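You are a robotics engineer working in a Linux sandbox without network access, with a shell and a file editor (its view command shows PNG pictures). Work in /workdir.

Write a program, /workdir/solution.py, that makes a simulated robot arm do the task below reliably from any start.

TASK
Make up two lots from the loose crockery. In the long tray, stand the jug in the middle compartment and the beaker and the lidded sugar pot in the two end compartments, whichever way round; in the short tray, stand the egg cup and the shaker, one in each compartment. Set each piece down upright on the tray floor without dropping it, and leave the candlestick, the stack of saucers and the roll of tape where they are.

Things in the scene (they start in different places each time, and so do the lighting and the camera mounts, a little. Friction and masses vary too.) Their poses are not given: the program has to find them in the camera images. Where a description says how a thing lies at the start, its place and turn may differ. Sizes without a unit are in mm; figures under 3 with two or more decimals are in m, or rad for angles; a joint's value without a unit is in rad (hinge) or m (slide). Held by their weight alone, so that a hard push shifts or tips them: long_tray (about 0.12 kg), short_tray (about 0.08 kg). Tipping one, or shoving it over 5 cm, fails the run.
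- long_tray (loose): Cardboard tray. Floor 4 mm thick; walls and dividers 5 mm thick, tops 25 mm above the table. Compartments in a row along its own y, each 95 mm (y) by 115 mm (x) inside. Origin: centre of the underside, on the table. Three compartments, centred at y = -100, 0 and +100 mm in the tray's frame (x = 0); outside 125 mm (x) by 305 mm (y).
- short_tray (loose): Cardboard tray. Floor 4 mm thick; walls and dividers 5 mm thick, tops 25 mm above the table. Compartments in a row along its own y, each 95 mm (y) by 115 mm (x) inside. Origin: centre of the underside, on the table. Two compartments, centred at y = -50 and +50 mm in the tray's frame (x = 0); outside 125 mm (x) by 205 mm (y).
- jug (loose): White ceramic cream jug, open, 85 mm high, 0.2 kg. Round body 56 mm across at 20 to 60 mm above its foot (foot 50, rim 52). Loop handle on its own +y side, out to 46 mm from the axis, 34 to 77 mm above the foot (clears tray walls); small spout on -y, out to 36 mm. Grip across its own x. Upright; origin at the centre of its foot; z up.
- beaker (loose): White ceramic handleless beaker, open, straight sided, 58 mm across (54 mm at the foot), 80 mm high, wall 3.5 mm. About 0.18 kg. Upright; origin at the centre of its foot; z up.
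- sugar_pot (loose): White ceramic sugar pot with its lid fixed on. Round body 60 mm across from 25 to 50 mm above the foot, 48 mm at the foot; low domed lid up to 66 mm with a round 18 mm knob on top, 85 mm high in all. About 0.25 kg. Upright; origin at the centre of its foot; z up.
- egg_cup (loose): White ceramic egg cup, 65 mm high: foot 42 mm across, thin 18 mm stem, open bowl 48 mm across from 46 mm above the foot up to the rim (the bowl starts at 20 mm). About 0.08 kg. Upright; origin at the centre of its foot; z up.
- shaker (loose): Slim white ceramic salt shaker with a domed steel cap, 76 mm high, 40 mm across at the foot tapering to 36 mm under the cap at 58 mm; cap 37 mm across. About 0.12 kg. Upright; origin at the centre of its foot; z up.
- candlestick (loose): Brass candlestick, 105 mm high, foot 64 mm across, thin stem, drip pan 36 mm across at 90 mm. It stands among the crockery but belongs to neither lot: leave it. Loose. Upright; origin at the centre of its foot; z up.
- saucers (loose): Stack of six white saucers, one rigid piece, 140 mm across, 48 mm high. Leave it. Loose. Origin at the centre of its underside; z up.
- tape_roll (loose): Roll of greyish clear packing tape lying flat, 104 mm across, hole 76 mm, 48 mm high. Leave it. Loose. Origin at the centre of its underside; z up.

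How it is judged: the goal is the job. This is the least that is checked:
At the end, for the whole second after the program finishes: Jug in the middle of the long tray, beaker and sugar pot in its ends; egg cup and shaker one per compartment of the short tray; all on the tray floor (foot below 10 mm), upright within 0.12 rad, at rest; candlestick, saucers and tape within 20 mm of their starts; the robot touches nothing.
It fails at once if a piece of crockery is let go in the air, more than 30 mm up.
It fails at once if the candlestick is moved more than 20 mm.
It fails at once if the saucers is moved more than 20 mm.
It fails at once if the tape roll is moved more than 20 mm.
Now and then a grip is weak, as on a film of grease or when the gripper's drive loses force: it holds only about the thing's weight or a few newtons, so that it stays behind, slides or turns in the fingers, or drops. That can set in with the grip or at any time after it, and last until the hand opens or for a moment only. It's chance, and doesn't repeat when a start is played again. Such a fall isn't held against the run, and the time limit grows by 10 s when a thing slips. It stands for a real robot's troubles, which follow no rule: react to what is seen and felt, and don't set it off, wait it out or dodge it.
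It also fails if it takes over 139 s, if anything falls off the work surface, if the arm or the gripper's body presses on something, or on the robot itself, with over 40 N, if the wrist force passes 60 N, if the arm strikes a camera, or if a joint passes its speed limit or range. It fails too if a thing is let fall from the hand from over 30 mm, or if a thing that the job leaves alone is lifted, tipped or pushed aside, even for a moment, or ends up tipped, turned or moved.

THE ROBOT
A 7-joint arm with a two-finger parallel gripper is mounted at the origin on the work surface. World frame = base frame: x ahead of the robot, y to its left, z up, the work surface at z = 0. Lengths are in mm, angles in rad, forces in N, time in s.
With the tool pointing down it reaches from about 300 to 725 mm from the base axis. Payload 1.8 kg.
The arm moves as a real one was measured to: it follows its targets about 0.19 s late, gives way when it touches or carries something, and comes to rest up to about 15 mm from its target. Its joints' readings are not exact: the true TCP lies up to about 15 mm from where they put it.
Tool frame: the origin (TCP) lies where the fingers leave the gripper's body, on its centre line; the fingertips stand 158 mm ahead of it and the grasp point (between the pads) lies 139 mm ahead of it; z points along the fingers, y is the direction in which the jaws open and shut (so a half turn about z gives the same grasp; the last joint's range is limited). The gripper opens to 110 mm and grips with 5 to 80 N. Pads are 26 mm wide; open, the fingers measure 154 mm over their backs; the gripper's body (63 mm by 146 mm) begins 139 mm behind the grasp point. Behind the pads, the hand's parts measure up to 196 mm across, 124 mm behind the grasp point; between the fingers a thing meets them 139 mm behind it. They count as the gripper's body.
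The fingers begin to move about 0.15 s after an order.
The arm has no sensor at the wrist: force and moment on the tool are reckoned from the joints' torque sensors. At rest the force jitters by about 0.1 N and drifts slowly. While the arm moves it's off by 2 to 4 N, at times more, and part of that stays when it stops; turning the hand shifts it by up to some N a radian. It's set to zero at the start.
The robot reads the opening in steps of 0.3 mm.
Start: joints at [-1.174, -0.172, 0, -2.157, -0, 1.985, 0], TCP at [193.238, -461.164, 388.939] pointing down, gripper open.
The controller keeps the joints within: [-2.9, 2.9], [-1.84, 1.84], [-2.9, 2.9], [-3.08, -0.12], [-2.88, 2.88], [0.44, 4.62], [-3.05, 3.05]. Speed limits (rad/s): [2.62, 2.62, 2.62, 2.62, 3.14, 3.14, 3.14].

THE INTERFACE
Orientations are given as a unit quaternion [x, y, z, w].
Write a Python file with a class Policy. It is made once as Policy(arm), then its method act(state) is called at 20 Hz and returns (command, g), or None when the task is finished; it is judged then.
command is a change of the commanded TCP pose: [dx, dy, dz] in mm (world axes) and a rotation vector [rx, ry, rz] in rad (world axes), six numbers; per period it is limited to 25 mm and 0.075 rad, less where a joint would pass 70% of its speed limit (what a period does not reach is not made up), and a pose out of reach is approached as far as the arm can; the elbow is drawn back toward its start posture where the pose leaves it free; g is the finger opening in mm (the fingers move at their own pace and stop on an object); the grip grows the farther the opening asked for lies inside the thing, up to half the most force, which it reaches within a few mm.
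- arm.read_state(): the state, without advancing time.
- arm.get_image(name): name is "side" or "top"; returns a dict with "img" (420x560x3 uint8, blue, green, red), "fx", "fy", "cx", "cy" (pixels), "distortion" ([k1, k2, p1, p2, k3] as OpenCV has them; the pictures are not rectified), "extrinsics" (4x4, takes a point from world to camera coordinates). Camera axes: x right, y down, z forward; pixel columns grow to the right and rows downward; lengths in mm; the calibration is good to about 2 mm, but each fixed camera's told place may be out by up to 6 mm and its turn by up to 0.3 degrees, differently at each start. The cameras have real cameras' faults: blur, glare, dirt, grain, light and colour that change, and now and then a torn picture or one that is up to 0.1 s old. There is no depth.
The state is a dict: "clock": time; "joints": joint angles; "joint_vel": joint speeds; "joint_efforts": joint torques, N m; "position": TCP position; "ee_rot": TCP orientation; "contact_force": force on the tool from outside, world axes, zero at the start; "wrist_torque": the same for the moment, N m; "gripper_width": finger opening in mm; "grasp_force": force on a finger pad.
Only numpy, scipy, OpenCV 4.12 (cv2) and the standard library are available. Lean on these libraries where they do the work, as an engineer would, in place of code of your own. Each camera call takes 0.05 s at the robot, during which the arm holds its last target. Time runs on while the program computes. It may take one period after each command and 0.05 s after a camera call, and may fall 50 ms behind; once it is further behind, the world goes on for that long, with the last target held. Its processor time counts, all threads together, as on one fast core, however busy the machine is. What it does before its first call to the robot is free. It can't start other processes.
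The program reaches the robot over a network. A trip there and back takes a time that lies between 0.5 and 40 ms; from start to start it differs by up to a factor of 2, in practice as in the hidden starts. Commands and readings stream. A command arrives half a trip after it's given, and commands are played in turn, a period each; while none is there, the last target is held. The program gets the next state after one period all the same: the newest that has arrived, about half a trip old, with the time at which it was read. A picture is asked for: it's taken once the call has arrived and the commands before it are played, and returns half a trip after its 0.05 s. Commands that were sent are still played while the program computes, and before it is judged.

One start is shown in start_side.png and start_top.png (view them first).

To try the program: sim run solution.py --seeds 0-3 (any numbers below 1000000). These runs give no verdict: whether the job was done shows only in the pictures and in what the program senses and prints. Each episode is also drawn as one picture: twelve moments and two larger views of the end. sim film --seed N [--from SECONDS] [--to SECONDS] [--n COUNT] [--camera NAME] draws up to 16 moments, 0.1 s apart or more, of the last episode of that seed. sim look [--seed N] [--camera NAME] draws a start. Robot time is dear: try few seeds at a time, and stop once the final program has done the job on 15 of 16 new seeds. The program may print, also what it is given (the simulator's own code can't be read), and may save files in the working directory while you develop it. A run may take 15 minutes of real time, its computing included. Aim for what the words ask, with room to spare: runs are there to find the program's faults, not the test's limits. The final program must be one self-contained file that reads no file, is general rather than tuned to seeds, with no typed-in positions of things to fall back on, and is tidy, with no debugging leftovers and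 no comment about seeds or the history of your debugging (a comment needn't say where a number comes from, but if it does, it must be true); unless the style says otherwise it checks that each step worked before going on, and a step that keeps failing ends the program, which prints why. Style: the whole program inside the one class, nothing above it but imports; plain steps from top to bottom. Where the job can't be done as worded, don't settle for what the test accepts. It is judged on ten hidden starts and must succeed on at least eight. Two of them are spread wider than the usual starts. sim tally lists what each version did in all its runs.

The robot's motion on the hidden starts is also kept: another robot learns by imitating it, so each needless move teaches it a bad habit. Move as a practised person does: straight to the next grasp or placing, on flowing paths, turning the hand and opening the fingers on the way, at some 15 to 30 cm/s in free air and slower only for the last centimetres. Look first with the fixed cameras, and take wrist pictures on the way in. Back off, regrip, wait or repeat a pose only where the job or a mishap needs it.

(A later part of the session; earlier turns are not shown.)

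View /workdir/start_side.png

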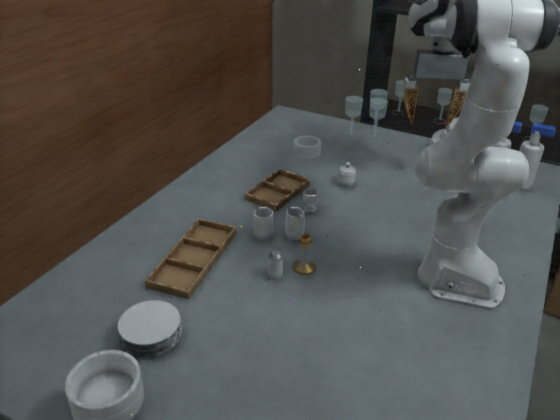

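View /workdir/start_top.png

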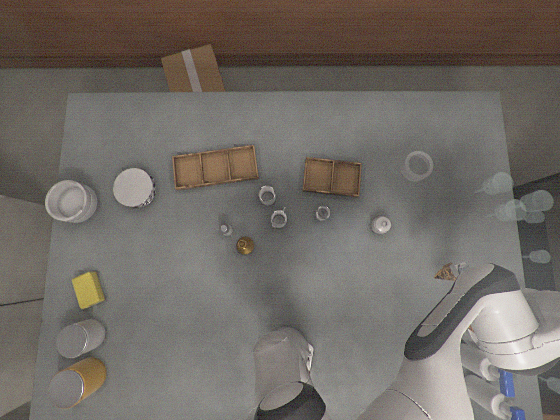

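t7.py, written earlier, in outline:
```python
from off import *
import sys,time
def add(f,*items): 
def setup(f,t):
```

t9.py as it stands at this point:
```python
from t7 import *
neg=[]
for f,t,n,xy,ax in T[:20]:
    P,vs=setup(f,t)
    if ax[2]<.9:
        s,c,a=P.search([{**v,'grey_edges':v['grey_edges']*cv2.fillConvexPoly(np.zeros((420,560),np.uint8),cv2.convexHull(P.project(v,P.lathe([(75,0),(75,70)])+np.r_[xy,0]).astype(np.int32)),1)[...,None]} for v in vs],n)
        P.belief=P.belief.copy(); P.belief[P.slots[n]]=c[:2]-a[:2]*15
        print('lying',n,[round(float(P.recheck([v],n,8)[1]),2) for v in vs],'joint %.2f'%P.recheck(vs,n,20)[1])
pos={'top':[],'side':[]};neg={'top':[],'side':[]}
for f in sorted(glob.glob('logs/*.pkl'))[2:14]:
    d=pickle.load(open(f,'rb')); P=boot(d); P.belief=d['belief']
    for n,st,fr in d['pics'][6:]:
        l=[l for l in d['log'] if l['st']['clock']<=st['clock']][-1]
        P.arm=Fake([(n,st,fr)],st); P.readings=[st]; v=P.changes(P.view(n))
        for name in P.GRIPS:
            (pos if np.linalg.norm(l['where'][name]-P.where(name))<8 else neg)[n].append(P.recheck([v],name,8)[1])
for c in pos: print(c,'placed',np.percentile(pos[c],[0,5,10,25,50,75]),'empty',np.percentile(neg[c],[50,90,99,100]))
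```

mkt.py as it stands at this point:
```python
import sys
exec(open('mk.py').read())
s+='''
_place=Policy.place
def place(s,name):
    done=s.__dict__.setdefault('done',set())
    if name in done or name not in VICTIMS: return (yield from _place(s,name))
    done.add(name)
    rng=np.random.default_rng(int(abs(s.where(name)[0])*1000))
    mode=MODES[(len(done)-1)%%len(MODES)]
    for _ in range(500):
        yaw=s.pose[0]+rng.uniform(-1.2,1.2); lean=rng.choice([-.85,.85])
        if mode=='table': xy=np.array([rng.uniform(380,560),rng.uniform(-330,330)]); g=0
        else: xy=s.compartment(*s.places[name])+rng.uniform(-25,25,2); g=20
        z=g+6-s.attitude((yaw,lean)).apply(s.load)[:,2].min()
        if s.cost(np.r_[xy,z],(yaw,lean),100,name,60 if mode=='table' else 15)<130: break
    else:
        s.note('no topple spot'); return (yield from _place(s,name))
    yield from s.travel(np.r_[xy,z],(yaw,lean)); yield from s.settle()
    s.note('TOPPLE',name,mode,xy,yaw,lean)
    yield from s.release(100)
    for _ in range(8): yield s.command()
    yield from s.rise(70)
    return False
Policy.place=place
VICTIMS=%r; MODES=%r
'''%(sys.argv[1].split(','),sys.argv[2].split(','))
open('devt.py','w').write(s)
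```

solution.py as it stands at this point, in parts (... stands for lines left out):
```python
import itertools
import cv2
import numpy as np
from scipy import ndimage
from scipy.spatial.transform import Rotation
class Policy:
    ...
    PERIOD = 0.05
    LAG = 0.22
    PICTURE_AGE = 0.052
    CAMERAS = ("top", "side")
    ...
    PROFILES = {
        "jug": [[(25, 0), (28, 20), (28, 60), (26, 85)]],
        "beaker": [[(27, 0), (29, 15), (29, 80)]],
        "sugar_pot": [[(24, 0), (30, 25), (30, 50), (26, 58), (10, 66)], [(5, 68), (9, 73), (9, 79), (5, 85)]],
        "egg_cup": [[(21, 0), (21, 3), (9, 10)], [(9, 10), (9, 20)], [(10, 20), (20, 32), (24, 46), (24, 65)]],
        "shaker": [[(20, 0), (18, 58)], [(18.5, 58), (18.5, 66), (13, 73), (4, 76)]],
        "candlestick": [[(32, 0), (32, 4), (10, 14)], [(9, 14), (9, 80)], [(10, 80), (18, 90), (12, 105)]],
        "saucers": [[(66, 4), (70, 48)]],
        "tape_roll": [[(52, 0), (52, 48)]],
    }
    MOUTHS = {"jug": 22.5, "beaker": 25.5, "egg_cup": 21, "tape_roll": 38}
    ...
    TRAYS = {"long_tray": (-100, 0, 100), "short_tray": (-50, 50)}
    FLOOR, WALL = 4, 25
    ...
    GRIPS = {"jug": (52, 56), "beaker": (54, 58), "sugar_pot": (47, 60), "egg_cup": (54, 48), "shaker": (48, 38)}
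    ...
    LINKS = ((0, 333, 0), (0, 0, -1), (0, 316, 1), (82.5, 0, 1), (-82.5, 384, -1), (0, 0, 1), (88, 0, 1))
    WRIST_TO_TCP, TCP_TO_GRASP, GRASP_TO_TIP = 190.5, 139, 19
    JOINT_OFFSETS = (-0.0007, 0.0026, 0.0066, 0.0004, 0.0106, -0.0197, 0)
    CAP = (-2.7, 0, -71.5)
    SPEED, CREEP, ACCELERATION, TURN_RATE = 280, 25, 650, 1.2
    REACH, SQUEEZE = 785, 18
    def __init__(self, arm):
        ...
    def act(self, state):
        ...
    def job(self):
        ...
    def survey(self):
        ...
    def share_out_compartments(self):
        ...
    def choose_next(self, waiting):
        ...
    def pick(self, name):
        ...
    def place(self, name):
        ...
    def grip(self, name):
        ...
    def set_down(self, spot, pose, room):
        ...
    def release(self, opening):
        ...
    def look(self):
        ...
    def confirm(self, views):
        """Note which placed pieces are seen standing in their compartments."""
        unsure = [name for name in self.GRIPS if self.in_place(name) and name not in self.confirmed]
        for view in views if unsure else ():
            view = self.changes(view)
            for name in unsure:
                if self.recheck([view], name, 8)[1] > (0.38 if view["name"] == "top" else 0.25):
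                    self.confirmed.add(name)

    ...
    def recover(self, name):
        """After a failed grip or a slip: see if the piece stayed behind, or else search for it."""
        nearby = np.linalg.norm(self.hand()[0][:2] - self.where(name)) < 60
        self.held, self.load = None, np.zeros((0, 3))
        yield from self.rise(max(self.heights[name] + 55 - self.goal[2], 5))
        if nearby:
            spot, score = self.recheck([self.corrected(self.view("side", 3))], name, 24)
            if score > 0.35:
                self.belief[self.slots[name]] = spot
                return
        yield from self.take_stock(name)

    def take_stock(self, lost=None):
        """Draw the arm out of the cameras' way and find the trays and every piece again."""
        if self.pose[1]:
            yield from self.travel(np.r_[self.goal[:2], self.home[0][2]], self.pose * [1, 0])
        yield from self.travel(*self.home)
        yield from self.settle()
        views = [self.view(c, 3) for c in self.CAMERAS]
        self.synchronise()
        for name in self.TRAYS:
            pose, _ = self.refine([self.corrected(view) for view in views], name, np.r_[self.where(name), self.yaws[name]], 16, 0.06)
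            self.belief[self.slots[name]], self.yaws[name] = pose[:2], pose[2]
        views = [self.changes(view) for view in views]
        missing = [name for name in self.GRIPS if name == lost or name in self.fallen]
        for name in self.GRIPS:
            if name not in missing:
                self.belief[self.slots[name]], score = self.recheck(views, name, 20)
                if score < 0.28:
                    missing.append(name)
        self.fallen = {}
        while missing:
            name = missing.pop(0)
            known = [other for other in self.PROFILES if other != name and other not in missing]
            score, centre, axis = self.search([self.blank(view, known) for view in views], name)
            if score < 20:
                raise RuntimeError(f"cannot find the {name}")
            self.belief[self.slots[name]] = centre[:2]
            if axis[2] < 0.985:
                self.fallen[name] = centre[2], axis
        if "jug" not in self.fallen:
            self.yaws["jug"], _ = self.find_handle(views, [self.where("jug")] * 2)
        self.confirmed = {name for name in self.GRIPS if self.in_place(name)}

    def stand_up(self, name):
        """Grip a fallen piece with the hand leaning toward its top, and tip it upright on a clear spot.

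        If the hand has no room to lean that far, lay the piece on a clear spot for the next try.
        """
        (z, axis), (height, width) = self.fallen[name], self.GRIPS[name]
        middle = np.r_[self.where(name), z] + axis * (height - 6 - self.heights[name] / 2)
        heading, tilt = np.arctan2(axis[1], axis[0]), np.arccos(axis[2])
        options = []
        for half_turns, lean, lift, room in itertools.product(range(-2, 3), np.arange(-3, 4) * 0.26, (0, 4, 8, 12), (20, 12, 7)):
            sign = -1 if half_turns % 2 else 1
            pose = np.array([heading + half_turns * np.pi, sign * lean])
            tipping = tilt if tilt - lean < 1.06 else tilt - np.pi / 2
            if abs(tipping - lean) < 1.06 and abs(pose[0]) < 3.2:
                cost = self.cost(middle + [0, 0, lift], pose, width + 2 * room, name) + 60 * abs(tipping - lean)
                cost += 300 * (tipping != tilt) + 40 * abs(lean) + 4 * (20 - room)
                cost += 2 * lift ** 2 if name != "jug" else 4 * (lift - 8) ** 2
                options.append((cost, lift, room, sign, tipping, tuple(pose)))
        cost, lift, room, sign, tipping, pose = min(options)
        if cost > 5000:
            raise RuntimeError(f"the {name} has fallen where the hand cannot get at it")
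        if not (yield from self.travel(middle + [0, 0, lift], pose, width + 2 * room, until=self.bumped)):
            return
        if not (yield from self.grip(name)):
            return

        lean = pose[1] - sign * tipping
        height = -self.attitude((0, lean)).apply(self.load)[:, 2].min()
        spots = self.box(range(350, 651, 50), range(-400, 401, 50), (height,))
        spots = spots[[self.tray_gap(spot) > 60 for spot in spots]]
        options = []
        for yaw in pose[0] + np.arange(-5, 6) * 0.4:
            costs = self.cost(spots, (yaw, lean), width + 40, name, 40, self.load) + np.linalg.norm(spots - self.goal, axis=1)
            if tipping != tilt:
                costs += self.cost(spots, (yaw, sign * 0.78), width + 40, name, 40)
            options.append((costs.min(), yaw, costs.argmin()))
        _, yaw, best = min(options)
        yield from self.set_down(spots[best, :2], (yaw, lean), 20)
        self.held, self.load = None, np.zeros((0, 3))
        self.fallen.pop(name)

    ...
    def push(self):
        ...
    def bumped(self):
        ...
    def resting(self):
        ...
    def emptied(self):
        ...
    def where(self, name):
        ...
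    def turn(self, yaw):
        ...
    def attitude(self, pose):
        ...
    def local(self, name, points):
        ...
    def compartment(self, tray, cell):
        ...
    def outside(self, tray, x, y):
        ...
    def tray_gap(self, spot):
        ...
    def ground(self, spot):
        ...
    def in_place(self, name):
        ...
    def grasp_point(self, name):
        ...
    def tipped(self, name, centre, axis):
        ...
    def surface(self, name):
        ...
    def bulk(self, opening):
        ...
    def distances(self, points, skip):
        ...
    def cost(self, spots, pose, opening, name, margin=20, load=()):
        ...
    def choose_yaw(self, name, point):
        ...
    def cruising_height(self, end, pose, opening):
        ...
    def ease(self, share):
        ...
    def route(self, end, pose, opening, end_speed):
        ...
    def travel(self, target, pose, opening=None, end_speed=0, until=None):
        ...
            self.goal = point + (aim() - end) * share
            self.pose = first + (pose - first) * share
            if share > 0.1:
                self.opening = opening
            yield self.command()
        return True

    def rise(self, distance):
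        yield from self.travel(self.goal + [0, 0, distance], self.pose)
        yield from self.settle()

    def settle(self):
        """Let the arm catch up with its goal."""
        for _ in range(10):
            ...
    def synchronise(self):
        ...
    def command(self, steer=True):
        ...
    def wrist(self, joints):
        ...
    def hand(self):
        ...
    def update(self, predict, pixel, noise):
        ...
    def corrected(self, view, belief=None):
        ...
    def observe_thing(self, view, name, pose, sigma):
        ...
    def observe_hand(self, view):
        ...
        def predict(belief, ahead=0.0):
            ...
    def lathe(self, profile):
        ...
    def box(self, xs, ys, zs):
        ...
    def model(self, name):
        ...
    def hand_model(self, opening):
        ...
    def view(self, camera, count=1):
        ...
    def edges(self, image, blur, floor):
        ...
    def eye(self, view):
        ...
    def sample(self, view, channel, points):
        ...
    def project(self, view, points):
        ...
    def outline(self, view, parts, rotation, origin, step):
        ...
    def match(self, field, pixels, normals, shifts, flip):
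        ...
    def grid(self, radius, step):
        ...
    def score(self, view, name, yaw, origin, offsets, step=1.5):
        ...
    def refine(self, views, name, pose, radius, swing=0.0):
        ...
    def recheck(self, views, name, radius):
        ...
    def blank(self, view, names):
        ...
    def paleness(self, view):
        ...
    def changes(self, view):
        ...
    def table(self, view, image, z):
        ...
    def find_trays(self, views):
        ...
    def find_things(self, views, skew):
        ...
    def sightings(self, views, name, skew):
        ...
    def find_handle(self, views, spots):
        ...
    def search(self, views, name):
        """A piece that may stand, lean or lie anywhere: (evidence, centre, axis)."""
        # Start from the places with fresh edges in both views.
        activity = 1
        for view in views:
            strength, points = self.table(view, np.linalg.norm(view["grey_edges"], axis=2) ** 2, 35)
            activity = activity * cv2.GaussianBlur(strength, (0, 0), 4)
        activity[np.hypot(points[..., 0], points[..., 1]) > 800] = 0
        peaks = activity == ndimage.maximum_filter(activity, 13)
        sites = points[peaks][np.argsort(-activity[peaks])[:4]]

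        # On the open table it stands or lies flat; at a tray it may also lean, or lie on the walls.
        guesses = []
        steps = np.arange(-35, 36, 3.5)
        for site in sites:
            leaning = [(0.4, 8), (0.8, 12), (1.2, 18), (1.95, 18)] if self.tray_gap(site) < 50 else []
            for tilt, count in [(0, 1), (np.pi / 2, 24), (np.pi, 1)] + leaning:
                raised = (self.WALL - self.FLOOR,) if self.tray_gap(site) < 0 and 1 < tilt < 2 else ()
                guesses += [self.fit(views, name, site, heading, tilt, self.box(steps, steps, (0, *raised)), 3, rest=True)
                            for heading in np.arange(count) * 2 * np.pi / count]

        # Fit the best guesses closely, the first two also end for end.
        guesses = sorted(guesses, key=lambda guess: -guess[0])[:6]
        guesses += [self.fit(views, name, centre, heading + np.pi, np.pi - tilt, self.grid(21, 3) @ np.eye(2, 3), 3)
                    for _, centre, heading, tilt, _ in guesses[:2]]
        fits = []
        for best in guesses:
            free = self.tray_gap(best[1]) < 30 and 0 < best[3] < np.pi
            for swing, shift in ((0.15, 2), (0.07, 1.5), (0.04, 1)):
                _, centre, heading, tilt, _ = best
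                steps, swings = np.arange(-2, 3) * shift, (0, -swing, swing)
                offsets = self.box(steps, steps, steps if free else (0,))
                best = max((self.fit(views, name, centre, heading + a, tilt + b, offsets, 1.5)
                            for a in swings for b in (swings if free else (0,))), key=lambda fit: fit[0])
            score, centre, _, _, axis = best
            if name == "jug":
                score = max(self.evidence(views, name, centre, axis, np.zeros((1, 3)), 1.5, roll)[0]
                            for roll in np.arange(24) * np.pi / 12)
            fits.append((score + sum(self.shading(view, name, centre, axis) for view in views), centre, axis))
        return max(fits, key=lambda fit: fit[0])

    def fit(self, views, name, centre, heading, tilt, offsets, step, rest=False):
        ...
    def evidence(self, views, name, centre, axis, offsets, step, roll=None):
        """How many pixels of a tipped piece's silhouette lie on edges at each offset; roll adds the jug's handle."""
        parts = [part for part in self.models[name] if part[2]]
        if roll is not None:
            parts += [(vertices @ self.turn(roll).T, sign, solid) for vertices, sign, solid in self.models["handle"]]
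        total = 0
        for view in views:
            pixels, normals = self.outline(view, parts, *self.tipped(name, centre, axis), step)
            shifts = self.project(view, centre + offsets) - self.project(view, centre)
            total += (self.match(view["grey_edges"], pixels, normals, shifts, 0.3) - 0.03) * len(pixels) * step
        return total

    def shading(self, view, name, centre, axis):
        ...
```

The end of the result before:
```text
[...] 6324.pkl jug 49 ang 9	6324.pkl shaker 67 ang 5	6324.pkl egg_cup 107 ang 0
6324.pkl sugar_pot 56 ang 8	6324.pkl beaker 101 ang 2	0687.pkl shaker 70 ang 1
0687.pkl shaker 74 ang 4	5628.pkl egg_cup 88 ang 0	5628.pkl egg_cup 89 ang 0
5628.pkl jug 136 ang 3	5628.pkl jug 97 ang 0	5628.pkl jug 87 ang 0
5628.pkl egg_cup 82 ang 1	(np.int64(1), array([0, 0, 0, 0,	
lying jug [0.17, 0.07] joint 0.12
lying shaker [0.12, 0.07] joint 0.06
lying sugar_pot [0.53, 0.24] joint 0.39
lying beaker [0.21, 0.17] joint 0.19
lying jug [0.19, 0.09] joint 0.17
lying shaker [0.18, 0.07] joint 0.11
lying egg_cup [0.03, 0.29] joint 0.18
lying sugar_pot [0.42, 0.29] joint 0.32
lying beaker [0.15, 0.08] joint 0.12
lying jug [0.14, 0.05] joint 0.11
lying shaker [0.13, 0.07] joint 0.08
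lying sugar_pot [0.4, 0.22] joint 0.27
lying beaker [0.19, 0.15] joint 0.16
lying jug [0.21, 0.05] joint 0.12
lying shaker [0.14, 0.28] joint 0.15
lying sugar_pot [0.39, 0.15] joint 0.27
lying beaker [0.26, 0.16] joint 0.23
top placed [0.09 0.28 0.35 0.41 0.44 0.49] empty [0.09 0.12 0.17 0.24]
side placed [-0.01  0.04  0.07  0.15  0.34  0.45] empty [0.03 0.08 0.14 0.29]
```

```bash
cd /workdir; python3 - <<'E'
s=open('solution.py').read()
def sub(a,b):
    global s
    assert a in s,a
    s=s.replace(a,b)
sub('''        parts = [part for part in self.models[name] if part[2]]
''','''        parts = [part for part in self.models[name] if part[2] or (part[1] < 0 and axis[2] == 1)]
''')
open('solution.py','w').write(s)
E
python3 t7.py | awk '{print $1,$2,$3,$(NF-5),$(NF-4)}' | paste - - -
cat > t9.py <<'E'
from t7 import *
import collections
pos=collections.defaultdict(list)
for f in sorted(glob.glob('logs/*.pkl'))[2:14]:
    d=pickle.load(open(f,'rb')); P=boot(d); P.belief=d['belief']; best=collections.defaultdict(float)
    for n,st,fr in d['pics'][6:]:
        l=[l for l in d['log'] if l['st']['clock']<=st['clock']][-1]
        P.arm=Fake([(n,st,fr)],st); P.readings=[st]; v=P.changes(P.view(n))
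        for name in P.GRIPS:
            if np.linalg.norm(l['where'][name]-P.where(name))<8: best[n,name]=max(best[n,name],P.recheck([v],name,8)[1])
    for k,x in best.items(): pos[k].append(x)
for k in sorted(pos): print(k,np.sort(pos[k]))
E
python3 t9.py
```

```text
8797.pkl jug 89 ang 5	8797.pkl shaker 58 ang 5	8797.pkl egg_cup -12 ang 60
8797.pkl sugar_pot 78 ang 0	8797.pkl beaker 78 ang 1	9262.pkl jug 102 ang 1
9262.pkl shaker 61 ang 6	9262.pkl egg_cup 79 ang 1	9262.pkl sugar_pot 98 ang 0
9262.pkl beaker 110 ang 5	1790.pkl jug 91 ang 4	1790.pkl shaker 42 ang 8
1790.pkl egg_cup 83 ang 0	1790.pkl sugar_pot 81 ang 17	1790.pkl beaker 97 ang 2
6324.pkl jug 49 ang 9	6324.pkl shaker 67 ang 5	6324.pkl egg_cup 125 ang 0
6324.pkl sugar_pot 56 ang 8	6324.pkl beaker 101 ang 2	0687.pkl shaker 70 ang 1
0687.pkl shaker 74 ang 4	5628.pkl egg_cup 88 ang 0	5628.pkl egg_cup 106 ang 0
5628.pkl jug 136 ang 3	5628.pkl jug 97 ang 0	5628.pkl jug 87 ang 0
5628.pkl egg_cup 82 ang 1	(np.int64(1), array([0, 0, 0, 0,	
('side', 'beaker') [0.05 0.19 0.25 0.37 0.37 0.39 0.43 0.52 0.54]
('side', 'egg_cup') [0.1  0.17 0.3  0.35 0.37 0.42 0.45 0.51 0.57 0.59 0.6  0.63]
('side', 'jug') [0.05 0.06 0.16 0.32 0.39 0.4  0.42 0.43 0.46 0.5  0.54]
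('side', 'shaker') [0.12 0.15 0.27 0.32 0.36 0.41 0.44 0.45]
('side', 'sugar_pot') [0.1  0.3  0.32 0.33 0.37 0.45 0.51 0.55 0.58 0.58]
('top', 'beaker') [0.37 0.46 0.46 0.48 0.48 0.5  0.51 0.51 0.55]
('top', 'egg_cup') [0.12 0.44 0.44 0.44 0.44 0.44 0.45 0.47 0.48 0.49 0.5  0.5 ]
('top', 'jug') [0.36 0.4  0.41 0.41 0.41 0.42 0.42 0.45 0.47 0.48 0.49]
('top', 'shaker') [0.36 0.39 0.4  0.43 0.44 0.45 0.46 0.52]
('top', 'sugar_pot') [0.44 0.46 0.46 0.48 0.5  0.52 0.53 0.57 0.58 0.6 ]
```

```bash
cd /workdir; python3 - <<'E'
s=open('solution.py').read()
def sub(a,b):
    global s
    assert a in s,a
    s=s.replace(a,b)
sub('''        # Fit the best guesses closely, the first two also end for end.
        guesses = sorted(guesses, key=lambda guess: -guess[0])[:6]
''','''        # Fit the best guesses and the best upright one closely, the first two also end for end.
        guesses.sort(key=lambda guess: -guess[0])
        guesses = guesses[:6] + [next(guess for guess in guesses if guess[3] == 0)]
''')
sub("(0.38 if view","(0.33 if view")
sub("                if score < 0.28:\n","                # The round sugar pot looks much the same lying down, so it has to match better.\n                if score < (0.4 if name == \"sugar_pot\" else 0.28):\n")
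open('solution.py','w').write(s)
E
python3 t7.py | sed -n '3p;$p'; sed -i 's/if s.cost(np.r_\[xy,z\]/if np.hypot(*(xy+330*np.sin(lean)*np.array([np.cos(yaw),np.sin(yaw)])))>480 and s.cost(np.r_[xy,z]/; s/    yield from s.rise(70)/    yield from s.rise(70); s.belief[s.slots[name]]=xy+200/' mkt.py
sed -i 's/; s.belief\[s.slots\[name\]\]=xy+200//' mkt.py
python3 mkt.py beaker,shaker table,tray; sim run devt.py --seeds 21-22 | grep -v "recheck\|drawn\|set_down\|recover" | cut -c1-150;  python3 mkt.py jug,sugar_pot tray,table; sim run devt.py --seeds 23-24 | grep -v "recheck\|drawn\|set_down\|recover"| cut -c1-150
```

```text
8797.pkl egg_cup -12 [ 571.   -211.5    37.35] [0.09 0.86 0.5 ] ang 60 margin 0.00 t 0.63
(np.int64(1), array([0, 0, 0, 0, 0, 0, 0]))
seed 21: ran (105.69 s, 3.72 s of it while the program computed)
  peaks (forces smoothed over 0.04 s; joint_speed as a share of its limit): {'wrist_N': 4.94, 'joint_speed': 0.51}
  printed:
    4.31 pick jug -> True hand [ 313.8  -303.13   52.93] err [ 1.8  -1.32  0.93] w 51.14 F 39.96 0
    8.91 place jug -> True hand [705.73  59.85  57.45] err [ 2.8  -4.51  1.02] w 79.15 F 0.0 0
    11.97 pick shaker -> True hand [501.82 -51.64  48.47] err [-0.55  0.35  0.47] w 34.27 F 39.97 1
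    14.97 TOPPLE shaker table [442.85 119.61] -0.01 0.85
    23.98 search shaker 69.31 [445.  120.5  20. ] [1. 0. 0.]
    23.98 take_stock shaker -> None hand [ 194.35 -451.7   246.3 ] err [0. 0. 0.] w 100.1 F 0.0 1
    34.95 stand_up shaker -> None hand [451.1   95.84  47.13] err [ 1.1  -4.16  6.2 ] w 75.89 F 0.0 1
    41.12 search shaker 61.52 [451.  90.  38.] [0. 0. 1.]
    41.12 take_stock shaker -> None hand [ 193.62 -454.04  246.13] err [0. 0. 0.] w 78.06 F 0.0 1
    45.32 pick egg_cup -> True hand [425.58 -41.9   55.71] err [ 0.99 -0.01  1.71] w 42.16 F 40.0 1
    48.57 place egg_cup -> True hand [ 630.24 -305.04   60.19] err [ 0.21 -0.75  3.61] w 70.99 F 0.0 1
    52.27 pick shaker -> True hand [451.48  89.24  49.63] err [ 0.5  -0.93  1.63] w 34.27 F 39.98 2
    55.62 place shaker -> True hand [ 650.2  -205.64   53.89] err [1.1  0.26 3.4 ] w 61.2 F 0.0 2
    59.93 pick beaker -> True hand [342.78 300.73  55.61] err [0.85 0.13 1.61] w 55.49 F 40.0 3
    62.98 TOPPLE beaker tray [689.34 -56.36] -1.14 -0.85
    71.30 search beaker 84.45 [696.   -22.5   42.21] [-0.2   0.93  0.29]
    71.30 take_stock beaker -> None hand [ 194.27 -454.04  245.7 ] err [0. 0. 0.] w 100.1 F 0.0 3
    81.82 stand_up beaker -> None hand [550.03   2.8   52.73] err [0.03 2.8  8.95] w 96.02 F 0.0 3
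    88.33 search beaker 114.19 [548.    8.5  40. ] [0. 0. 1.]
    88.33 take_stock beaker -> None hand [ 195.98 -454.93  247.11] err [0. 0. 0.] w 97.92 F 0.0 3
    92.79 pick beaker -> True hand [550.24   5.93  55.31] err [ 2.24 -2.57  1.31] w 54.94 F 40.0 3
    95.29 place beaker -> True hand [682.43 -39.01  60.33] err [ 0.02 -3.88  2.97] w 81.33 F 0.0 3
    99.35 pick sugar_pot -> True hand [425.85 408.    48.07] err [ 3.61 -0.59  1.07] w 56.85 F 40.01 4
    102.60 place sugar_pot -> True hand [721.52 161.89  54.12] err [-0.81  0.9   0.21] w 83.5 F 0.0 4
    LOG 226590_0687
seed 22: ran (103.82 s, 5.76 s of it while the program computed)
  peaks (forces smoothed over 0.04 s; joint_speed as a share of its limit): {'wrist_N': 5.57, 'joint_speed': 0.49}
  printed:
    4.52 pick jug -> True hand [ 346.76 -282.98   51.81] err [ 1.06 -0.58 -0.19] w 51.41 F 39.97 0
    8.22 place jug -> True hand [ 644.57 -194.62   55.47] err [ 4.03 -4.83  2.59] w 79.15 F 0.0 0
    11.32 pick sugar_pot -> True hand [ 395.22 -210.26   46.52] err [-0.31  0.39 -0.48] w 56.85 F 40.0 1
    14.47 place sugar_pot -> True hand [ 648.66 -289.46   50.61] err [0.62 0.27 3.17] w 83.5 F 0.0 1
    17.88 pick beaker -> True hand [468.38  -7.76  52.86] err [-0.01  1.73 -1.14] w 54.67 F 39.98 2
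    20.88 TOPPLE beaker table [ 430.47 -105.26] -1.13 0.85
    28.75 search beaker 95.09 [ 442.5 -143.    29.5] [ 0.4  -0.92  0.  ]
    28.75 search sugar_pot 50.7 [ 650.  -287.    46.5] [0. 0. 1.]
    28.75 take_stock beaker -> None hand [ 194.24 -451.75  245.24] err [0. 0. 0.] w 100.1 F 0.0 2
    38.10 stand_up beaker -> None hand [ 449.93 -155.37   53.19] err [-0.07 -5.37  8.41] w 96.02 F 0.0 2
    43.48 search beaker 122.85 [ 448.  -155.5   40. ] [-0.  0.  1.]
    43.48 search sugar_pot 50.45 [ 648.  -285.5   46.5] [0. 0. 1.]
    43.48 take_stock beaker -> None hand [ 195.38 -454.99  246.93] err [0. 0. 0.] w 97.92 F 0.0 2
    47.87 pick beaker -> True hand [ 449.56 -156.47   54.61] err [ 1.56 -0.97  0.61] w 54.94 F 39.97 2
    50.62 place beaker -> True hand [631.64 -92.08  59.38] err [-1.47 -2.22  3.69] w 81.33 F 0.0 2
    54.38 pick egg_cup -> True hand [402.81 174.12  56.12] err [ 1.32 -0.27  2.12] w 42.16 F 39.98 3
    57.77 place egg_cup -> True hand [709.27  69.72  59.32] err [-1.31 -0.77  6.02] w 70.99 F 0.0 3
    61.53 pick shaker -> True hand [399.26 394.87  49.15] err [ 0.75 -1.1   1.15] w 34.27 F 40.02 4
    64.93 TOPPLE shaker tray [690.98 172.02] -1.95 0.85
    74.30 search shaker 58.58 [669.5 164.5  23.5] [-0.33 -0.94 -0.07]
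    74.30 search sugar_pot 51.28 [ 647.  -286.5   46.5] [0. 0. 1.]
    74.30 take_stock shaker -> None hand [ 196.05 -452.54  247.26] err [0. 0. 0.] w 100.1 F 0.0 4
    86.38 stand_up shaker -> None hand [546.16  95.93  41.5 ] err [-3.84 -4.07  6.98] w 75.89 F 0.0 4
    92.90 search shaker 40.58 [551.   88.5  38. ] [0. 0. 1.]
    92.90 search sugar_pot 51.71 [ 648.5 -285.5   46.5] [0. 0. 1.]
    92.90 take_stock shaker -> None hand [ 194.6  -453.72  246.56] err [0. 0. 0.] w 78.06 F 0.0 4
    98.03 pick shaker -> True hand [552.73  86.17  49.42] err [ 1.73 -2.33  1.42] w 34.27 F 39.98 4
    100.72 place shaker -> True hand [693.28 162.29  53.8 ] err [-0.75 -5.66  4.78] w 61.2 F 0.0 4
    LOG 226594_9262
2 run
seed 23: ran (93.38 s, 4.99 s of it while the program computed)
  peaks (forces smoothed over 0.04 s; joint_speed as a share of its limit): {'wrist_N': 4.21, 'joint_speed': 0.52}
  printed:
    4.52 pick beaker -> True hand [ 366.58 -264.13   54.4 ] err [ 0.96 -0.59  0.4 ] w 54.94 F 39.99 0
    8.97 place beaker -> True hand [689.27 231.89  59.48] err [ 3.82 -2.33  1.5 ] w 81.33 F 0.0 0
    12.03 pick jug -> True hand [478.67 111.94  51.69] err [-1.7  -0.56 -0.31] w 50.59 F 39.98 1
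    14.97 TOPPLE jug tray [644.62 119.47] -0.63 -0.85
    23.64 search jug 109.83 [648.5 150.5  39.2] [-0.65  0.7   0.3 ]
    23.64 search sugar_pot 51.63 [550.5 -90.   42.5] [0. 0. 1.]
    23.64 take_stock jug -> None hand [ 195.27 -451.13  245.94] err [0. 0. 0.] w 100.1 F 0.0 1
    32.08 stand_up jug -> None hand [499.66 150.18  36.46] err [-0.34  0.18  3.66] w 93.57 F 0.0 1
    37.24 search jug 115.75 [493.5 144.   28. ] [-0.69  0.73  0.  ]
    37.24 take_stock jug -> None hand [ 195.88 -453.29  246.11] err [0. 0. 0.] w 96.02 F 0.0 1
    47.64 stand_up jug -> None hand [500.81 154.09  45.26] err [0.81 4.09 1.73] w 93.57 F 0.0 1
    54.06 search jug 110.03 [494.  160.5  42.5] [0. 0. 1.]
    54.06 search sugar_pot 51.83 [551.5 -89.5  42.5] [0. 0. 1.]
    54.06 take_stock jug -> None hand [ 195.73 -452.46  246.22] err [0. 0. 0.] w 96.02 F 0.0 1
    58.10 pick egg_cup -> True hand [ 485.78 -189.55   55.39] err [ 1.33 -1.09  1.39] w 39.17 F 39.88 1
    60.90 place egg_cup -> True hand [ 595.23 -318.95   59.24] err [-1.25 -0.54  5.41] w 70.45 F 0.0 1
    63.81 pick sugar_pot -> True hand [551.38 -90.46  47.65] err [-0.14 -0.79  0.65] w 54.94 F 40.0 2
    67.96 TOPPLE sugar_pot table [ 524.43 -166.2 ] -2.31 0.85
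    75.88 search sugar_pot 79.87 [ 501.5 -171.5   30. ] [-0.71 -0.71  0.  ]
    75.88 take_stock sugar_pot -> None hand [ 196.77 -453.4   246.93] err [0. 0. 0.] w 100.1 F 0.0 2
    86.11 stand_up sugar_pot -> None hand [ 445.44 -153.97   43.76] err [-4.56 -3.97  8.48] w 97.65 F 0.0 2
    91.53 search sugar_pot 50.51 [ 443.  -154.    42.5] [-0.  0. -1.]
    91.53 take_stock sugar_pot -> None hand [ 195.13 -454.69  247.11] err [0. 0. 0.] w 100.1 F 0.0 2
    Stopped: the sugar_pot has fallen where the hand cannot get at it
    LOG 226718_8797
seed 24: ran (91.57 s, 3.02 s of it while the program computed)
  peaks (forces smoothed over 0.04 s; joint_speed as a share of its limit): {'wrist_N': 6.47, 'joint_speed': 0.41}
  printed:
    4.71 pick shaker -> True hand [ 369.81 -232.85   47.97] err [ 1.71  0.31 -0.03] w 34.27 F 39.93 0
    9.31 place shaker -> True hand [623.05 309.15  55.19] err [ 6.2  -2.05  2.51] w 60.93 F 0.0 0
    13.07 pick jug -> True hand [454.62 259.    53.78] err [-0.19 -1.88  1.78] w 50.32 F 39.99 1
    16.67 TOPPLE jug tray [ 653.74 -221.88] -1.55 -0.85
    24.69 search jug 153.94 [460.5 262.   42.5] [-0.  0.  1.]
    24.69 take_stock jug -> None hand [ 196.87 -452.63  246.56] err [0. 0. 0.] w 100.1 F 0.0 1
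    28.80 pick egg_cup -> True hand [453.18 -86.58  55.09] err [ 0.89 -0.08  1.09] w 39.44 F 39.89 1
    32.65 place egg_cup -> True hand [601.43 209.84  58.19] err [ 5.67 -1.96  3.5 ] w 70.45 F 0.0 1
    35.40 pick beaker -> True hand [462.94 141.4   54.41] err [-1.91 -0.24  0.41] w 54.67 F 40.0 2
    38.95 place beaker -> True hand [ 632.99 -131.     58.57] err [1.72 0.83 1.78] w 81.33 F 0.0 2
    41.96 pick sugar_pot -> True hand [456.1   21.34  46.2 ] err [-2.03  1.01 -0.8 ] w 55.49 F 40.0 3
    44.81 TOPPLE sugar_pot table [529.43  63.37] -1.25 -0.85
    53.62 search sugar_pot 113.38 [526.  105.5  30. ] [-0.3   0.95  0.  ]
    53.62 take_stock sugar_pot -> None hand [ 194.42 -450.8   245.7 ] err [0. 0. 0.] w 100.1 F 0.0 3
    63.73 stand_up sugar_pot -> None hand [503.3  105.32  43.23] err [ 3.3   5.32 13.08] w 97.65 F 0.0 3
    70.55 search sugar_pot 75.9 [505.5 100.   42.5] [0. 0. 1.]
    70.55 take_stock sugar_pot -> None hand [ 195.05 -454.27  246.07] err [0. 0. 0.] w 100.1 F 0.0 3
    75.37 pick sugar_pot -> True hand [507.59  98.31  48.16] err [ 2.09 -1.69  1.16] w 55.22 F 39.89 3
    79.52 place sugar_pot -> True hand [ 638.33 -333.94   52.49] err [ 4.53 -1.47  2.26] w 83.23 F 0.0 3
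    83.92 pick jug -> True hand [463.2  259.77  53.4 ] err [ 2.36 -1.    1.4 ] w 50.59 F 40.04 4
    88.38 place jug -> True hand [ 636.81 -232.04   57.3 ] err [4.08 0.49 3.04] w 79.15 F 0.0 4
    LOG 226730_6324
2 run
```

```bash
cd /workdir; python3 - <<'E'
s=open('solution.py').read()
def sub(a,b):
    global s
    assert a in s,a
    s=s.replace(a,b)
sub('''            for tilt, count in [(0, 1), (np.pi / 2, 24), (np.pi, 1)] + leaning:''','''            on_its_rim = [(np.pi, 1)] if name in self.MOUTHS else []
            for tilt, count in [(0, 1), (np.pi / 2, 24)] + leaning + on_its_rim:''')
sub("in guesses[:2]]","in guesses[:2] if tilt > 1]")
sub('''        heading, tilt = np.arctan2(axis[1], axis[0]), np.arccos(axis[2])
        options = []
        for half_turns, lean, lift, room in itertools.product(range(-2, 3), np.arange(-3, 4) * 0.26, (0, 4, 8, 12), (20, 12, 7)):
            sign = -1 if half_turns % 2 else 1
            pose = np.array([heading + half_turns * np.pi, sign * lean])
            tipping = tilt if tilt - lean < 1.06 else tilt - np.pi / 2
            if abs(tipping - lean) < 1.06 and abs(pose[0]) < 3.2:
''','''        tilt = np.arccos(axis[2])
        headings = [np.arctan2(axis[1], axis[0])] if tilt < 3 else np.arange(8) * np.pi / 4
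        options = []
        for heading, half_turns, lean, lift, room in itertools.product(
                headings, range(-2, 3), np.arange(-3, 4) * 0.26, (0, 4, 8, 12), (20, 12, 7)):
            sign = -1 if half_turns % 2 else 1
            pose = np.array([heading + half_turns * np.pi, sign * lean])
            tipping = tilt if tilt - lean < 1.06 else tilt - np.pi / 2
            if abs(tipping - lean) < 1.06 and abs(pose[0]) < 3.2:
''')
sub("yield from self.rise(max(self.heights[name] + 55 - self.goal[2], 5))","yield from self.rise(max(self.heights[name] + 55 - self.goal[2], 10), self.GRIPS[name][1] + 14)")
sub('''    def rise(self, distance):
        yield from self.travel(self.goal + [0, 0, distance], self.pose)''','''    def rise(self, distance, opening=None):
        yield from self.travel(self.goal + [0, 0, distance], self.pose, opening)''')
open('solution.py','w').write(s)
E
python3 t7.py | tail -1; sed -n 1,330p solution.py
```

```text
(np.int64(1), array([0, 0, 0, 0, 0, 0, 0]))
import itertools

import cv2
import numpy as np
from scipy import ndimage
from scipy.spatial.transform import Rotation


class Policy:
    """Sorts five pieces of crockery into two trays. Lengths in mm, angles in rad.

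    Things are found by matching their outlines to edges in both pictures. One Kalman
    filter holds their places, the cameras' mounting errors and the joints' offsets.
    The job is a generator that yields one command per period.
    """

    PERIOD = 0.05
    LAG = 0.22
    PICTURE_AGE = 0.052
    CAMERAS = ("top", "side")

    # Round things: convex sections, each a list of (radius, height).
    PROFILES = {
        "jug": [[(25, 0), (28, 20), (28, 60), (26, 85)]],
        "beaker": [[(27, 0), (29, 15), (29, 80)]],
        "sugar_pot": [[(24, 0), (30, 25), (30, 50), (26, 58), (10, 66)], [(5, 68), (9, 73), (9, 79), (5, 85)]],
        "egg_cup": [[(21, 0), (21, 3), (9, 10)], [(9, 10), (9, 20)], [(10, 20), (20, 32), (24, 46), (24, 65)]],
        "shaker": [[(20, 0), (18, 58)], [(18.5, 58), (18.5, 66), (13, 73), (4, 76)]],
        "candlestick": [[(32, 0), (32, 4), (10, 14)], [(9, 14), (9, 80)], [(10, 80), (18, 90), (12, 105)]],
        "saucers": [[(66, 4), (70, 48)]],
        "tape_roll": [[(52, 0), (52, 48)]],
    }
    MOUTHS = {"jug": 22.5, "beaker": 25.5, "egg_cup": 21, "tape_roll": 38}
    # Trays: the centres of their compartments along their own y.
    TRAYS = {"long_tray": (-100, 0, 100), "short_tray": (-50, 50)}
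    FLOOR, WALL = 4, 25
    # Pieces: (height of the grasp above the foot, width there).
    GRIPS = {"jug": (52, 56), "beaker": (54, 58), "sugar_pot": (47, 60), "egg_cup": (54, 48), "shaker": (48, 38)}

    # The arm: modified Denavit-Hartenberg rows (a, d, alpha in quarter turns).
    LINKS = ((0, 333, 0), (0, 0, -1), (0, 316, 1), (82.5, 0, 1), (-82.5, 384, -1), (0, 0, 1), (88, 0, 1))
    WRIST_TO_TCP, TCP_TO_GRASP, GRASP_TO_TIP = 190.5, 139, 19
    JOINT_OFFSETS = (-0.0007, 0.0026, 0.0066, 0.0004, 0.0106, -0.0197, 0)
    CAP = (-2.7, 0, -71.5)
    SPEED, CREEP, ACCELERATION, TURN_RATE = 280, 25, 650, 1.2
    REACH, SQUEEZE = 785, 18

    def __init__(self, arm):
        self.arm = arm
        self.models = {name: self.model(name) for name in (*self.PROFILES, *self.TRAYS, "handle")}
        self.heights = {name: max(v[:, 2].max() for v, _, _ in parts) for name, parts in self.models.items()}

        # Filter state: 7 joint offsets, a shift and a turn of each camera, x and y of each thing.
        self.slots = {c: slice(7 + 6 * i, 13 + 6 * i) for i, c in enumerate(self.CAMERAS)}
        self.slots.update({n: slice(19 + 2 * i, 21 + 2 * i) for i, n in enumerate((*self.PROFILES, *self.TRAYS))})
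        self.belief = np.r_[self.JOINT_OFFSETS, np.zeros(32)]
        self.covariance = np.diag(np.r_[[0.005] * 7, ([3] * 3 + [0.0025] * 3) * 2, [100] * 20] ** 2)
        self.yaws = {}
        self.fallen = {}
        self.places = {}
        self.confirmed = set()
        self.backdrop = {}
        self.hand_seen = False

        # The goal is the wanted grasp point; the pose is the hand's yaw and its lean about the jaws' axis.
        self.state = arm.read_state()
        self.readings = [self.state]
        self.synchronise()
        self.home = self.goal, self.pose
        self.opening = 110.0
        self.held, self.load = None, np.zeros((0, 3))
        self.steps = self.job()

    def act(self, state):
        self.state = state
        self.readings = self.readings[-11:] + [state]
        try:
            return next(self.steps, None)
        except RuntimeError as error:
            print("Stopped:", error)
            return None

    # ------------------------------------------------------------------ the job

    def job(self):
        self.survey()
        self.share_out_compartments()
        tries = dict.fromkeys(self.GRIPS, 0)
        while True:
            waiting = [name for name in self.GRIPS if not self.in_place(name)]
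            if not waiting:
                yield from self.rise(110)
                self.confirm([self.view(c, 2) for c in self.CAMERAS])
                if len(self.confirmed) == len(self.GRIPS):
                    return
                yield from self.take_stock()
                if all(self.in_place(name) for name in self.GRIPS):
                    return
                continue
            name = self.choose_next(waiting)
            tries[name] += 1
            if tries[name] > 6:
                raise RuntimeError(f"the {name} is still not in its compartment after six tries")
            if name in self.fallen:
                yield from self.stand_up(name)
                yield from self.take_stock(name)
            elif not ((yield from self.pick(name)) and (yield from self.place(name))):
                yield from self.recover(name)

    def survey(self):
        """Find the trays, the loose things and the hand before the arm moves."""
        views = {c: self.view(c, 3) for c in self.CAMERAS}
        trays = self.find_trays(views)
        skew = np.mean([fit["side"][:2] - fit["top"][:2] for fit in trays.values()], 0)
        for name, fit in {**trays, **self.find_things(views, skew)}.items():
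            self.belief[self.slots[name]] = fit["top"][:2]
            self.yaws[name] = fit["top"][2]
            for c in self.CAMERAS:
                self.observe_thing(views[c], name, fit[c], 0.3 if name in self.TRAYS else 0.6)
        self.observe_hand(views["side"])
        self.backdrop = {c: self.blank(self.paleness(views[c]), self.GRIPS)["grey_edges"] for c in self.CAMERAS}

    def share_out_compartments(self):
        """Give each piece a (tray, compartment), the pairs the way round that is shorter to carry."""
        self.places = {"jug": ("long_tray", 0)}
        for tray, pair in (("long_tray", ("beaker", "sugar_pot")), ("short_tray", ("egg_cup", "shaker"))):
            end = self.TRAYS[tray][-1]
            options = [dict(zip(pair, ((tray, y), (tray, -y)))) for y in (end, -end)]
            self.places.update(min(options, key=lambda option: sum(
                np.linalg.norm(self.compartment(*place) - self.where(name)) for name, place in option.items())))

    def choose_next(self, waiting):
        """A piece that has gone astray, or else the nearest one with room for the fingers."""
        astray = [name for name in waiting if name in self.fallen or self.ground(self.where(name))]
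        return astray[0] if astray else min(waiting, key=lambda name: (
            self.choose_yaw(name, self.grasp_point(name))[0] + np.linalg.norm(self.grasp_point(name) - self.goal)))

    def pick(self, name):
        """Reach for an upright piece and take hold of it. True if that worked."""
        _, yaw, room = self.choose_yaw(name, self.grasp_point(name))
        width = self.GRIPS[name][1]
        if not (yield from self.travel(lambda: self.grasp_point(name), (yaw, 0), width + 2 * room, until=self.bumped)):
            return False
        return (yield from self.grip(name))

    def place(self, name):
        """Carry the held piece to its compartment and set it down. True if that worked."""
        spot = self.compartment(*self.places[name])
        spot *= 1 - np.clip(np.hypot(*spot) - (self.REACH - 25), 0, 12) / np.hypot(*spot)
        _, yaw, room = self.choose_yaw(name, np.r_[spot, self.FLOOR + self.GRIPS[name][0]])
        return (yield from self.set_down(spot, (yaw, 0), room))

    def grip(self, name):
        """Close the fingers on a piece, and once more if the grip feels weak. True if it is held."""
        width, apart = self.GRIPS[name][1], self.opening
        yield from self.settle()
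        for _ in range(3):
            for _ in range(25):
                self.opening = max(self.opening - 6, width - self.SQUEEZE)
                yield self.command(steer=False)
                if self.state["grasp_force"] > 15 and self.opening == width - self.SQUEEZE:
                    break
            self.look()
            yield self.command(steer=False)
            if not width - 12 < self.state["gripper_width"] < width + (22 if name in self.fallen else 6):
                break
            if self.state["grasp_force"] > 32:
                point, attitude = self.hand()
                self.held, self.load = name, attitude.inv().apply(self.surface(name) - point)
                return True
            yield from self.release(apart)
        yield from self.release(apart)
        return False

    def set_down(self, spot, pose, room):
        """Carry the load to a spot, creep down until it rests and let go. False if it is lost on the way."""
        name, turned = self.held, pose[0] - self.pose[0]
        height = self.ground(spot) - self.attitude(pose).apply(self.load)[:, 2].min()
        if not (yield from self.travel(np.r_[spot, height + 11], pose, end_speed=self.CREEP, until=self.emptied)):
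            return False
        while not self.resting() and self.hand()[0][2] > height - 5 and self.goal[2] > height - 20:
            self.goal = self.goal - [0, 0, self.CREEP * self.PERIOD]
            yield self.command(steer=False)
        self.goal = self.goal + [0, 0, 2]
        if self.emptied():
            return False
        yield from self.release(self.GRIPS[name][1] + 2 * room)
        self.belief[self.slots[name]] = self.hand()[0][:2]
        self.yaws[name] += turned
        return True

    def release(self, opening):
        self.opening = opening
        self.held, self.load = None, np.zeros((0, 3))
        for _ in range(30):
            yield self.command(steer=False)
            if self.state["gripper_width"] > opening - 4:
                return
        raise RuntimeError("the fingers do not open")

    def look(self):
        """Measure the hand in both pictures, and check the pieces placed so far."""
        views = [self.view(c) for c in self.CAMERAS]
        for view in views:
            self.observe_hand(view)
        self.hand_seen = True
        self.confirm(views)

    def confirm(self, views):
        """Note which placed pieces are seen standing in their compartments."""
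        unsure = [name for name in self.GRIPS if self.in_place(name) and name not in self.confirmed]
        for view in views if unsure else ():
            view = self.changes(view)
            for name in unsure:
                if self.recheck([view], name, 8)[1] > (0.33 if view["name"] == "top" else 0.25):
                    self.confirmed.add(name)

    # ------------------------------------------------------------------ mishaps

    def recover(self, name):
        """After a failed grip or a slip: see if the piece stayed behind, or else search for it."""
        nearby = np.linalg.norm(self.hand()[0][:2] - self.where(name)) < 60
        self.held, self.load = None, np.zeros((0, 3))
        yield from self.rise(max(self.heights[name] + 55 - self.goal[2], 10), self.GRIPS[name][1] + 14)
        if nearby:
            spot, score = self.recheck([self.corrected(self.view("side", 3))], name, 24)
            if score > 0.35:
                self.belief[self.slots[name]] = spot
                return
        yield from self.take_stock(name)

    def take_stock(self, lost=None):
        """Draw the arm out of the cameras' way and find the trays and every piece again."""
        if self.pose[1]:
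            yield from self.travel(np.r_[self.goal[:2], self.home[0][2]], self.pose * [1, 0])
        yield from self.travel(*self.home)
        yield from self.settle()
        views = [self.view(c, 3) for c in self.CAMERAS]
        self.synchronise()
        for name in self.TRAYS:
            pose, _ = self.refine([self.corrected(view) for view in views], name, np.r_[self.where(name), self.yaws[name]], 16, 0.06)
            self.belief[self.slots[name]], self.yaws[name] = pose[:2], pose[2]
        views = [self.changes(view) for view in views]
        missing = [name for name in self.GRIPS if name == lost or name in self.fallen]
        for name in self.GRIPS:
            if name not in missing:
                self.belief[self.slots[name]], score = self.recheck(views, name, 20)
                # The round sugar pot looks much the same lying down, so it has to match better.
                if score < (0.4 if name == "sugar_pot" else 0.28):
                    missing.append(name)
        self.fallen = {}
        while missing:
            name = missing.pop(0)
            known = [other for other in self.PROFILES if other != name and other not in missing]
            score, centre, axis = self.search([self.blank(view, known) for view in views], name)
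            if score < 20:
                raise RuntimeError(f"cannot find the {name}")
            self.belief[self.slots[name]] = centre[:2]
            if axis[2] < 0.985:
                self.fallen[name] = centre[2], axis
        if "jug" not in self.fallen:
            self.yaws["jug"], _ = self.find_handle(views, [self.where("jug")] * 2)
        self.confirmed = {name for name in self.GRIPS if self.in_place(name)}

    def stand_up(self, name):
        """Grip a fallen piece with the hand leaning toward its top, and tip it upright on a clear spot.

        If the hand has no room to lean that far, lay the piece on a clear spot for the next try.
        """
        (z, axis), (height, width) = self.fallen[name], self.GRIPS[name]
        middle = np.r_[self.where(name), z] + axis * (height - 6 - self.heights[name] / 2)
        tilt = np.arccos(axis[2])
        headings = [np.arctan2(axis[1], axis[0])] if tilt < 3 else np.arange(8) * np.pi / 4
        options = []
        for heading, half_turns, lean, lift, room in itertools.product(
                headings, range(-2, 3), np.arange(-3, 4) * 0.26, (0, 4, 8, 12), (20, 12, 7)):
            sign = -1 if half_turns % 2 else 1
            pose = np.array([heading + half_turns * np.pi, sign * lean])
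            tipping = tilt if tilt - lean < 1.06 else tilt - np.pi / 2
            if abs(tipping - lean) < 1.06 and abs(pose[0]) < 3.2:
                cost = self.cost(middle + [0, 0, lift], pose, width + 2 * room, name) + 60 * abs(tipping - lean)
                cost += 300 * (tipping != tilt) + 40 * abs(lean) + 4 * (20 - room)
                cost += 2 * lift ** 2 if name != "jug" else 4 * (lift - 8) ** 2
                options.append((cost, lift, room, sign, tipping, tuple(pose)))
        cost, lift, room, sign, tipping, pose = min(options)
        if cost > 5000:
            raise RuntimeError(f"the {name} has fallen where the hand cannot get at it")
        if not (yield from self.travel(middle + [0, 0, lift], pose, width + 2 * room, until=self.bumped)):
            return
        if not (yield from self.grip(name)):
            return

        lean = pose[1] - sign * tipping
        height = -self.attitude((0, lean)).apply(self.load)[:, 2].min()
        spots = self.box(range(350, 651, 50), range(-400, 401, 50), (height,))
        spots = spots[[self.tray_gap(spot) > 60 for spot in spots]]
        options = []
        for yaw in pose[0] + np.arange(-5, 6) * 0.4:
            costs = self.cost(spots, (yaw, lean), width + 40, name, 40, self.load) + np.linalg.norm(spots - self.goal, axis=1)
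            if tipping != tilt:
                costs += self.cost(spots, (yaw, sign * 0.78), width + 40, name, 40)
            options.append((costs.min(), yaw, costs.argmin()))
        _, yaw, best = min(options)
        yield from self.set_down(spots[best, :2], (yaw, lean), 20)
        self.held, self.load = None, np.zeros((0, 3))
        self.fallen.pop(name)

    # ------------------------------------------------------------------ touch

    def push(self):
        """How much the upward force on the hand has just risen."""
        forces = [s["contact_force"][2] for s in self.readings]
        return forces[-1] - np.median(forces[:-1])

    def bumped(self):
        return self.push() > 12

    def resting(self):
        before, now = self.readings[-2:]
        sinking = (before["position"][2] - now["position"][2]) / self.PERIOD
        stalled = sinking < 0.4 * self.CREEP
        return self.push() > 7 or (stalled and (self.push() > 2.5 or self.hand()[0][2] > self.goal[2] + 15))

    def emptied(self):
        return self.state["gripper_width"] < self.opening + 2

    # ------------------------------------------------------------------ room and paths

    def where(self, name):
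        return self.belief[self.slots[name]].copy()
```

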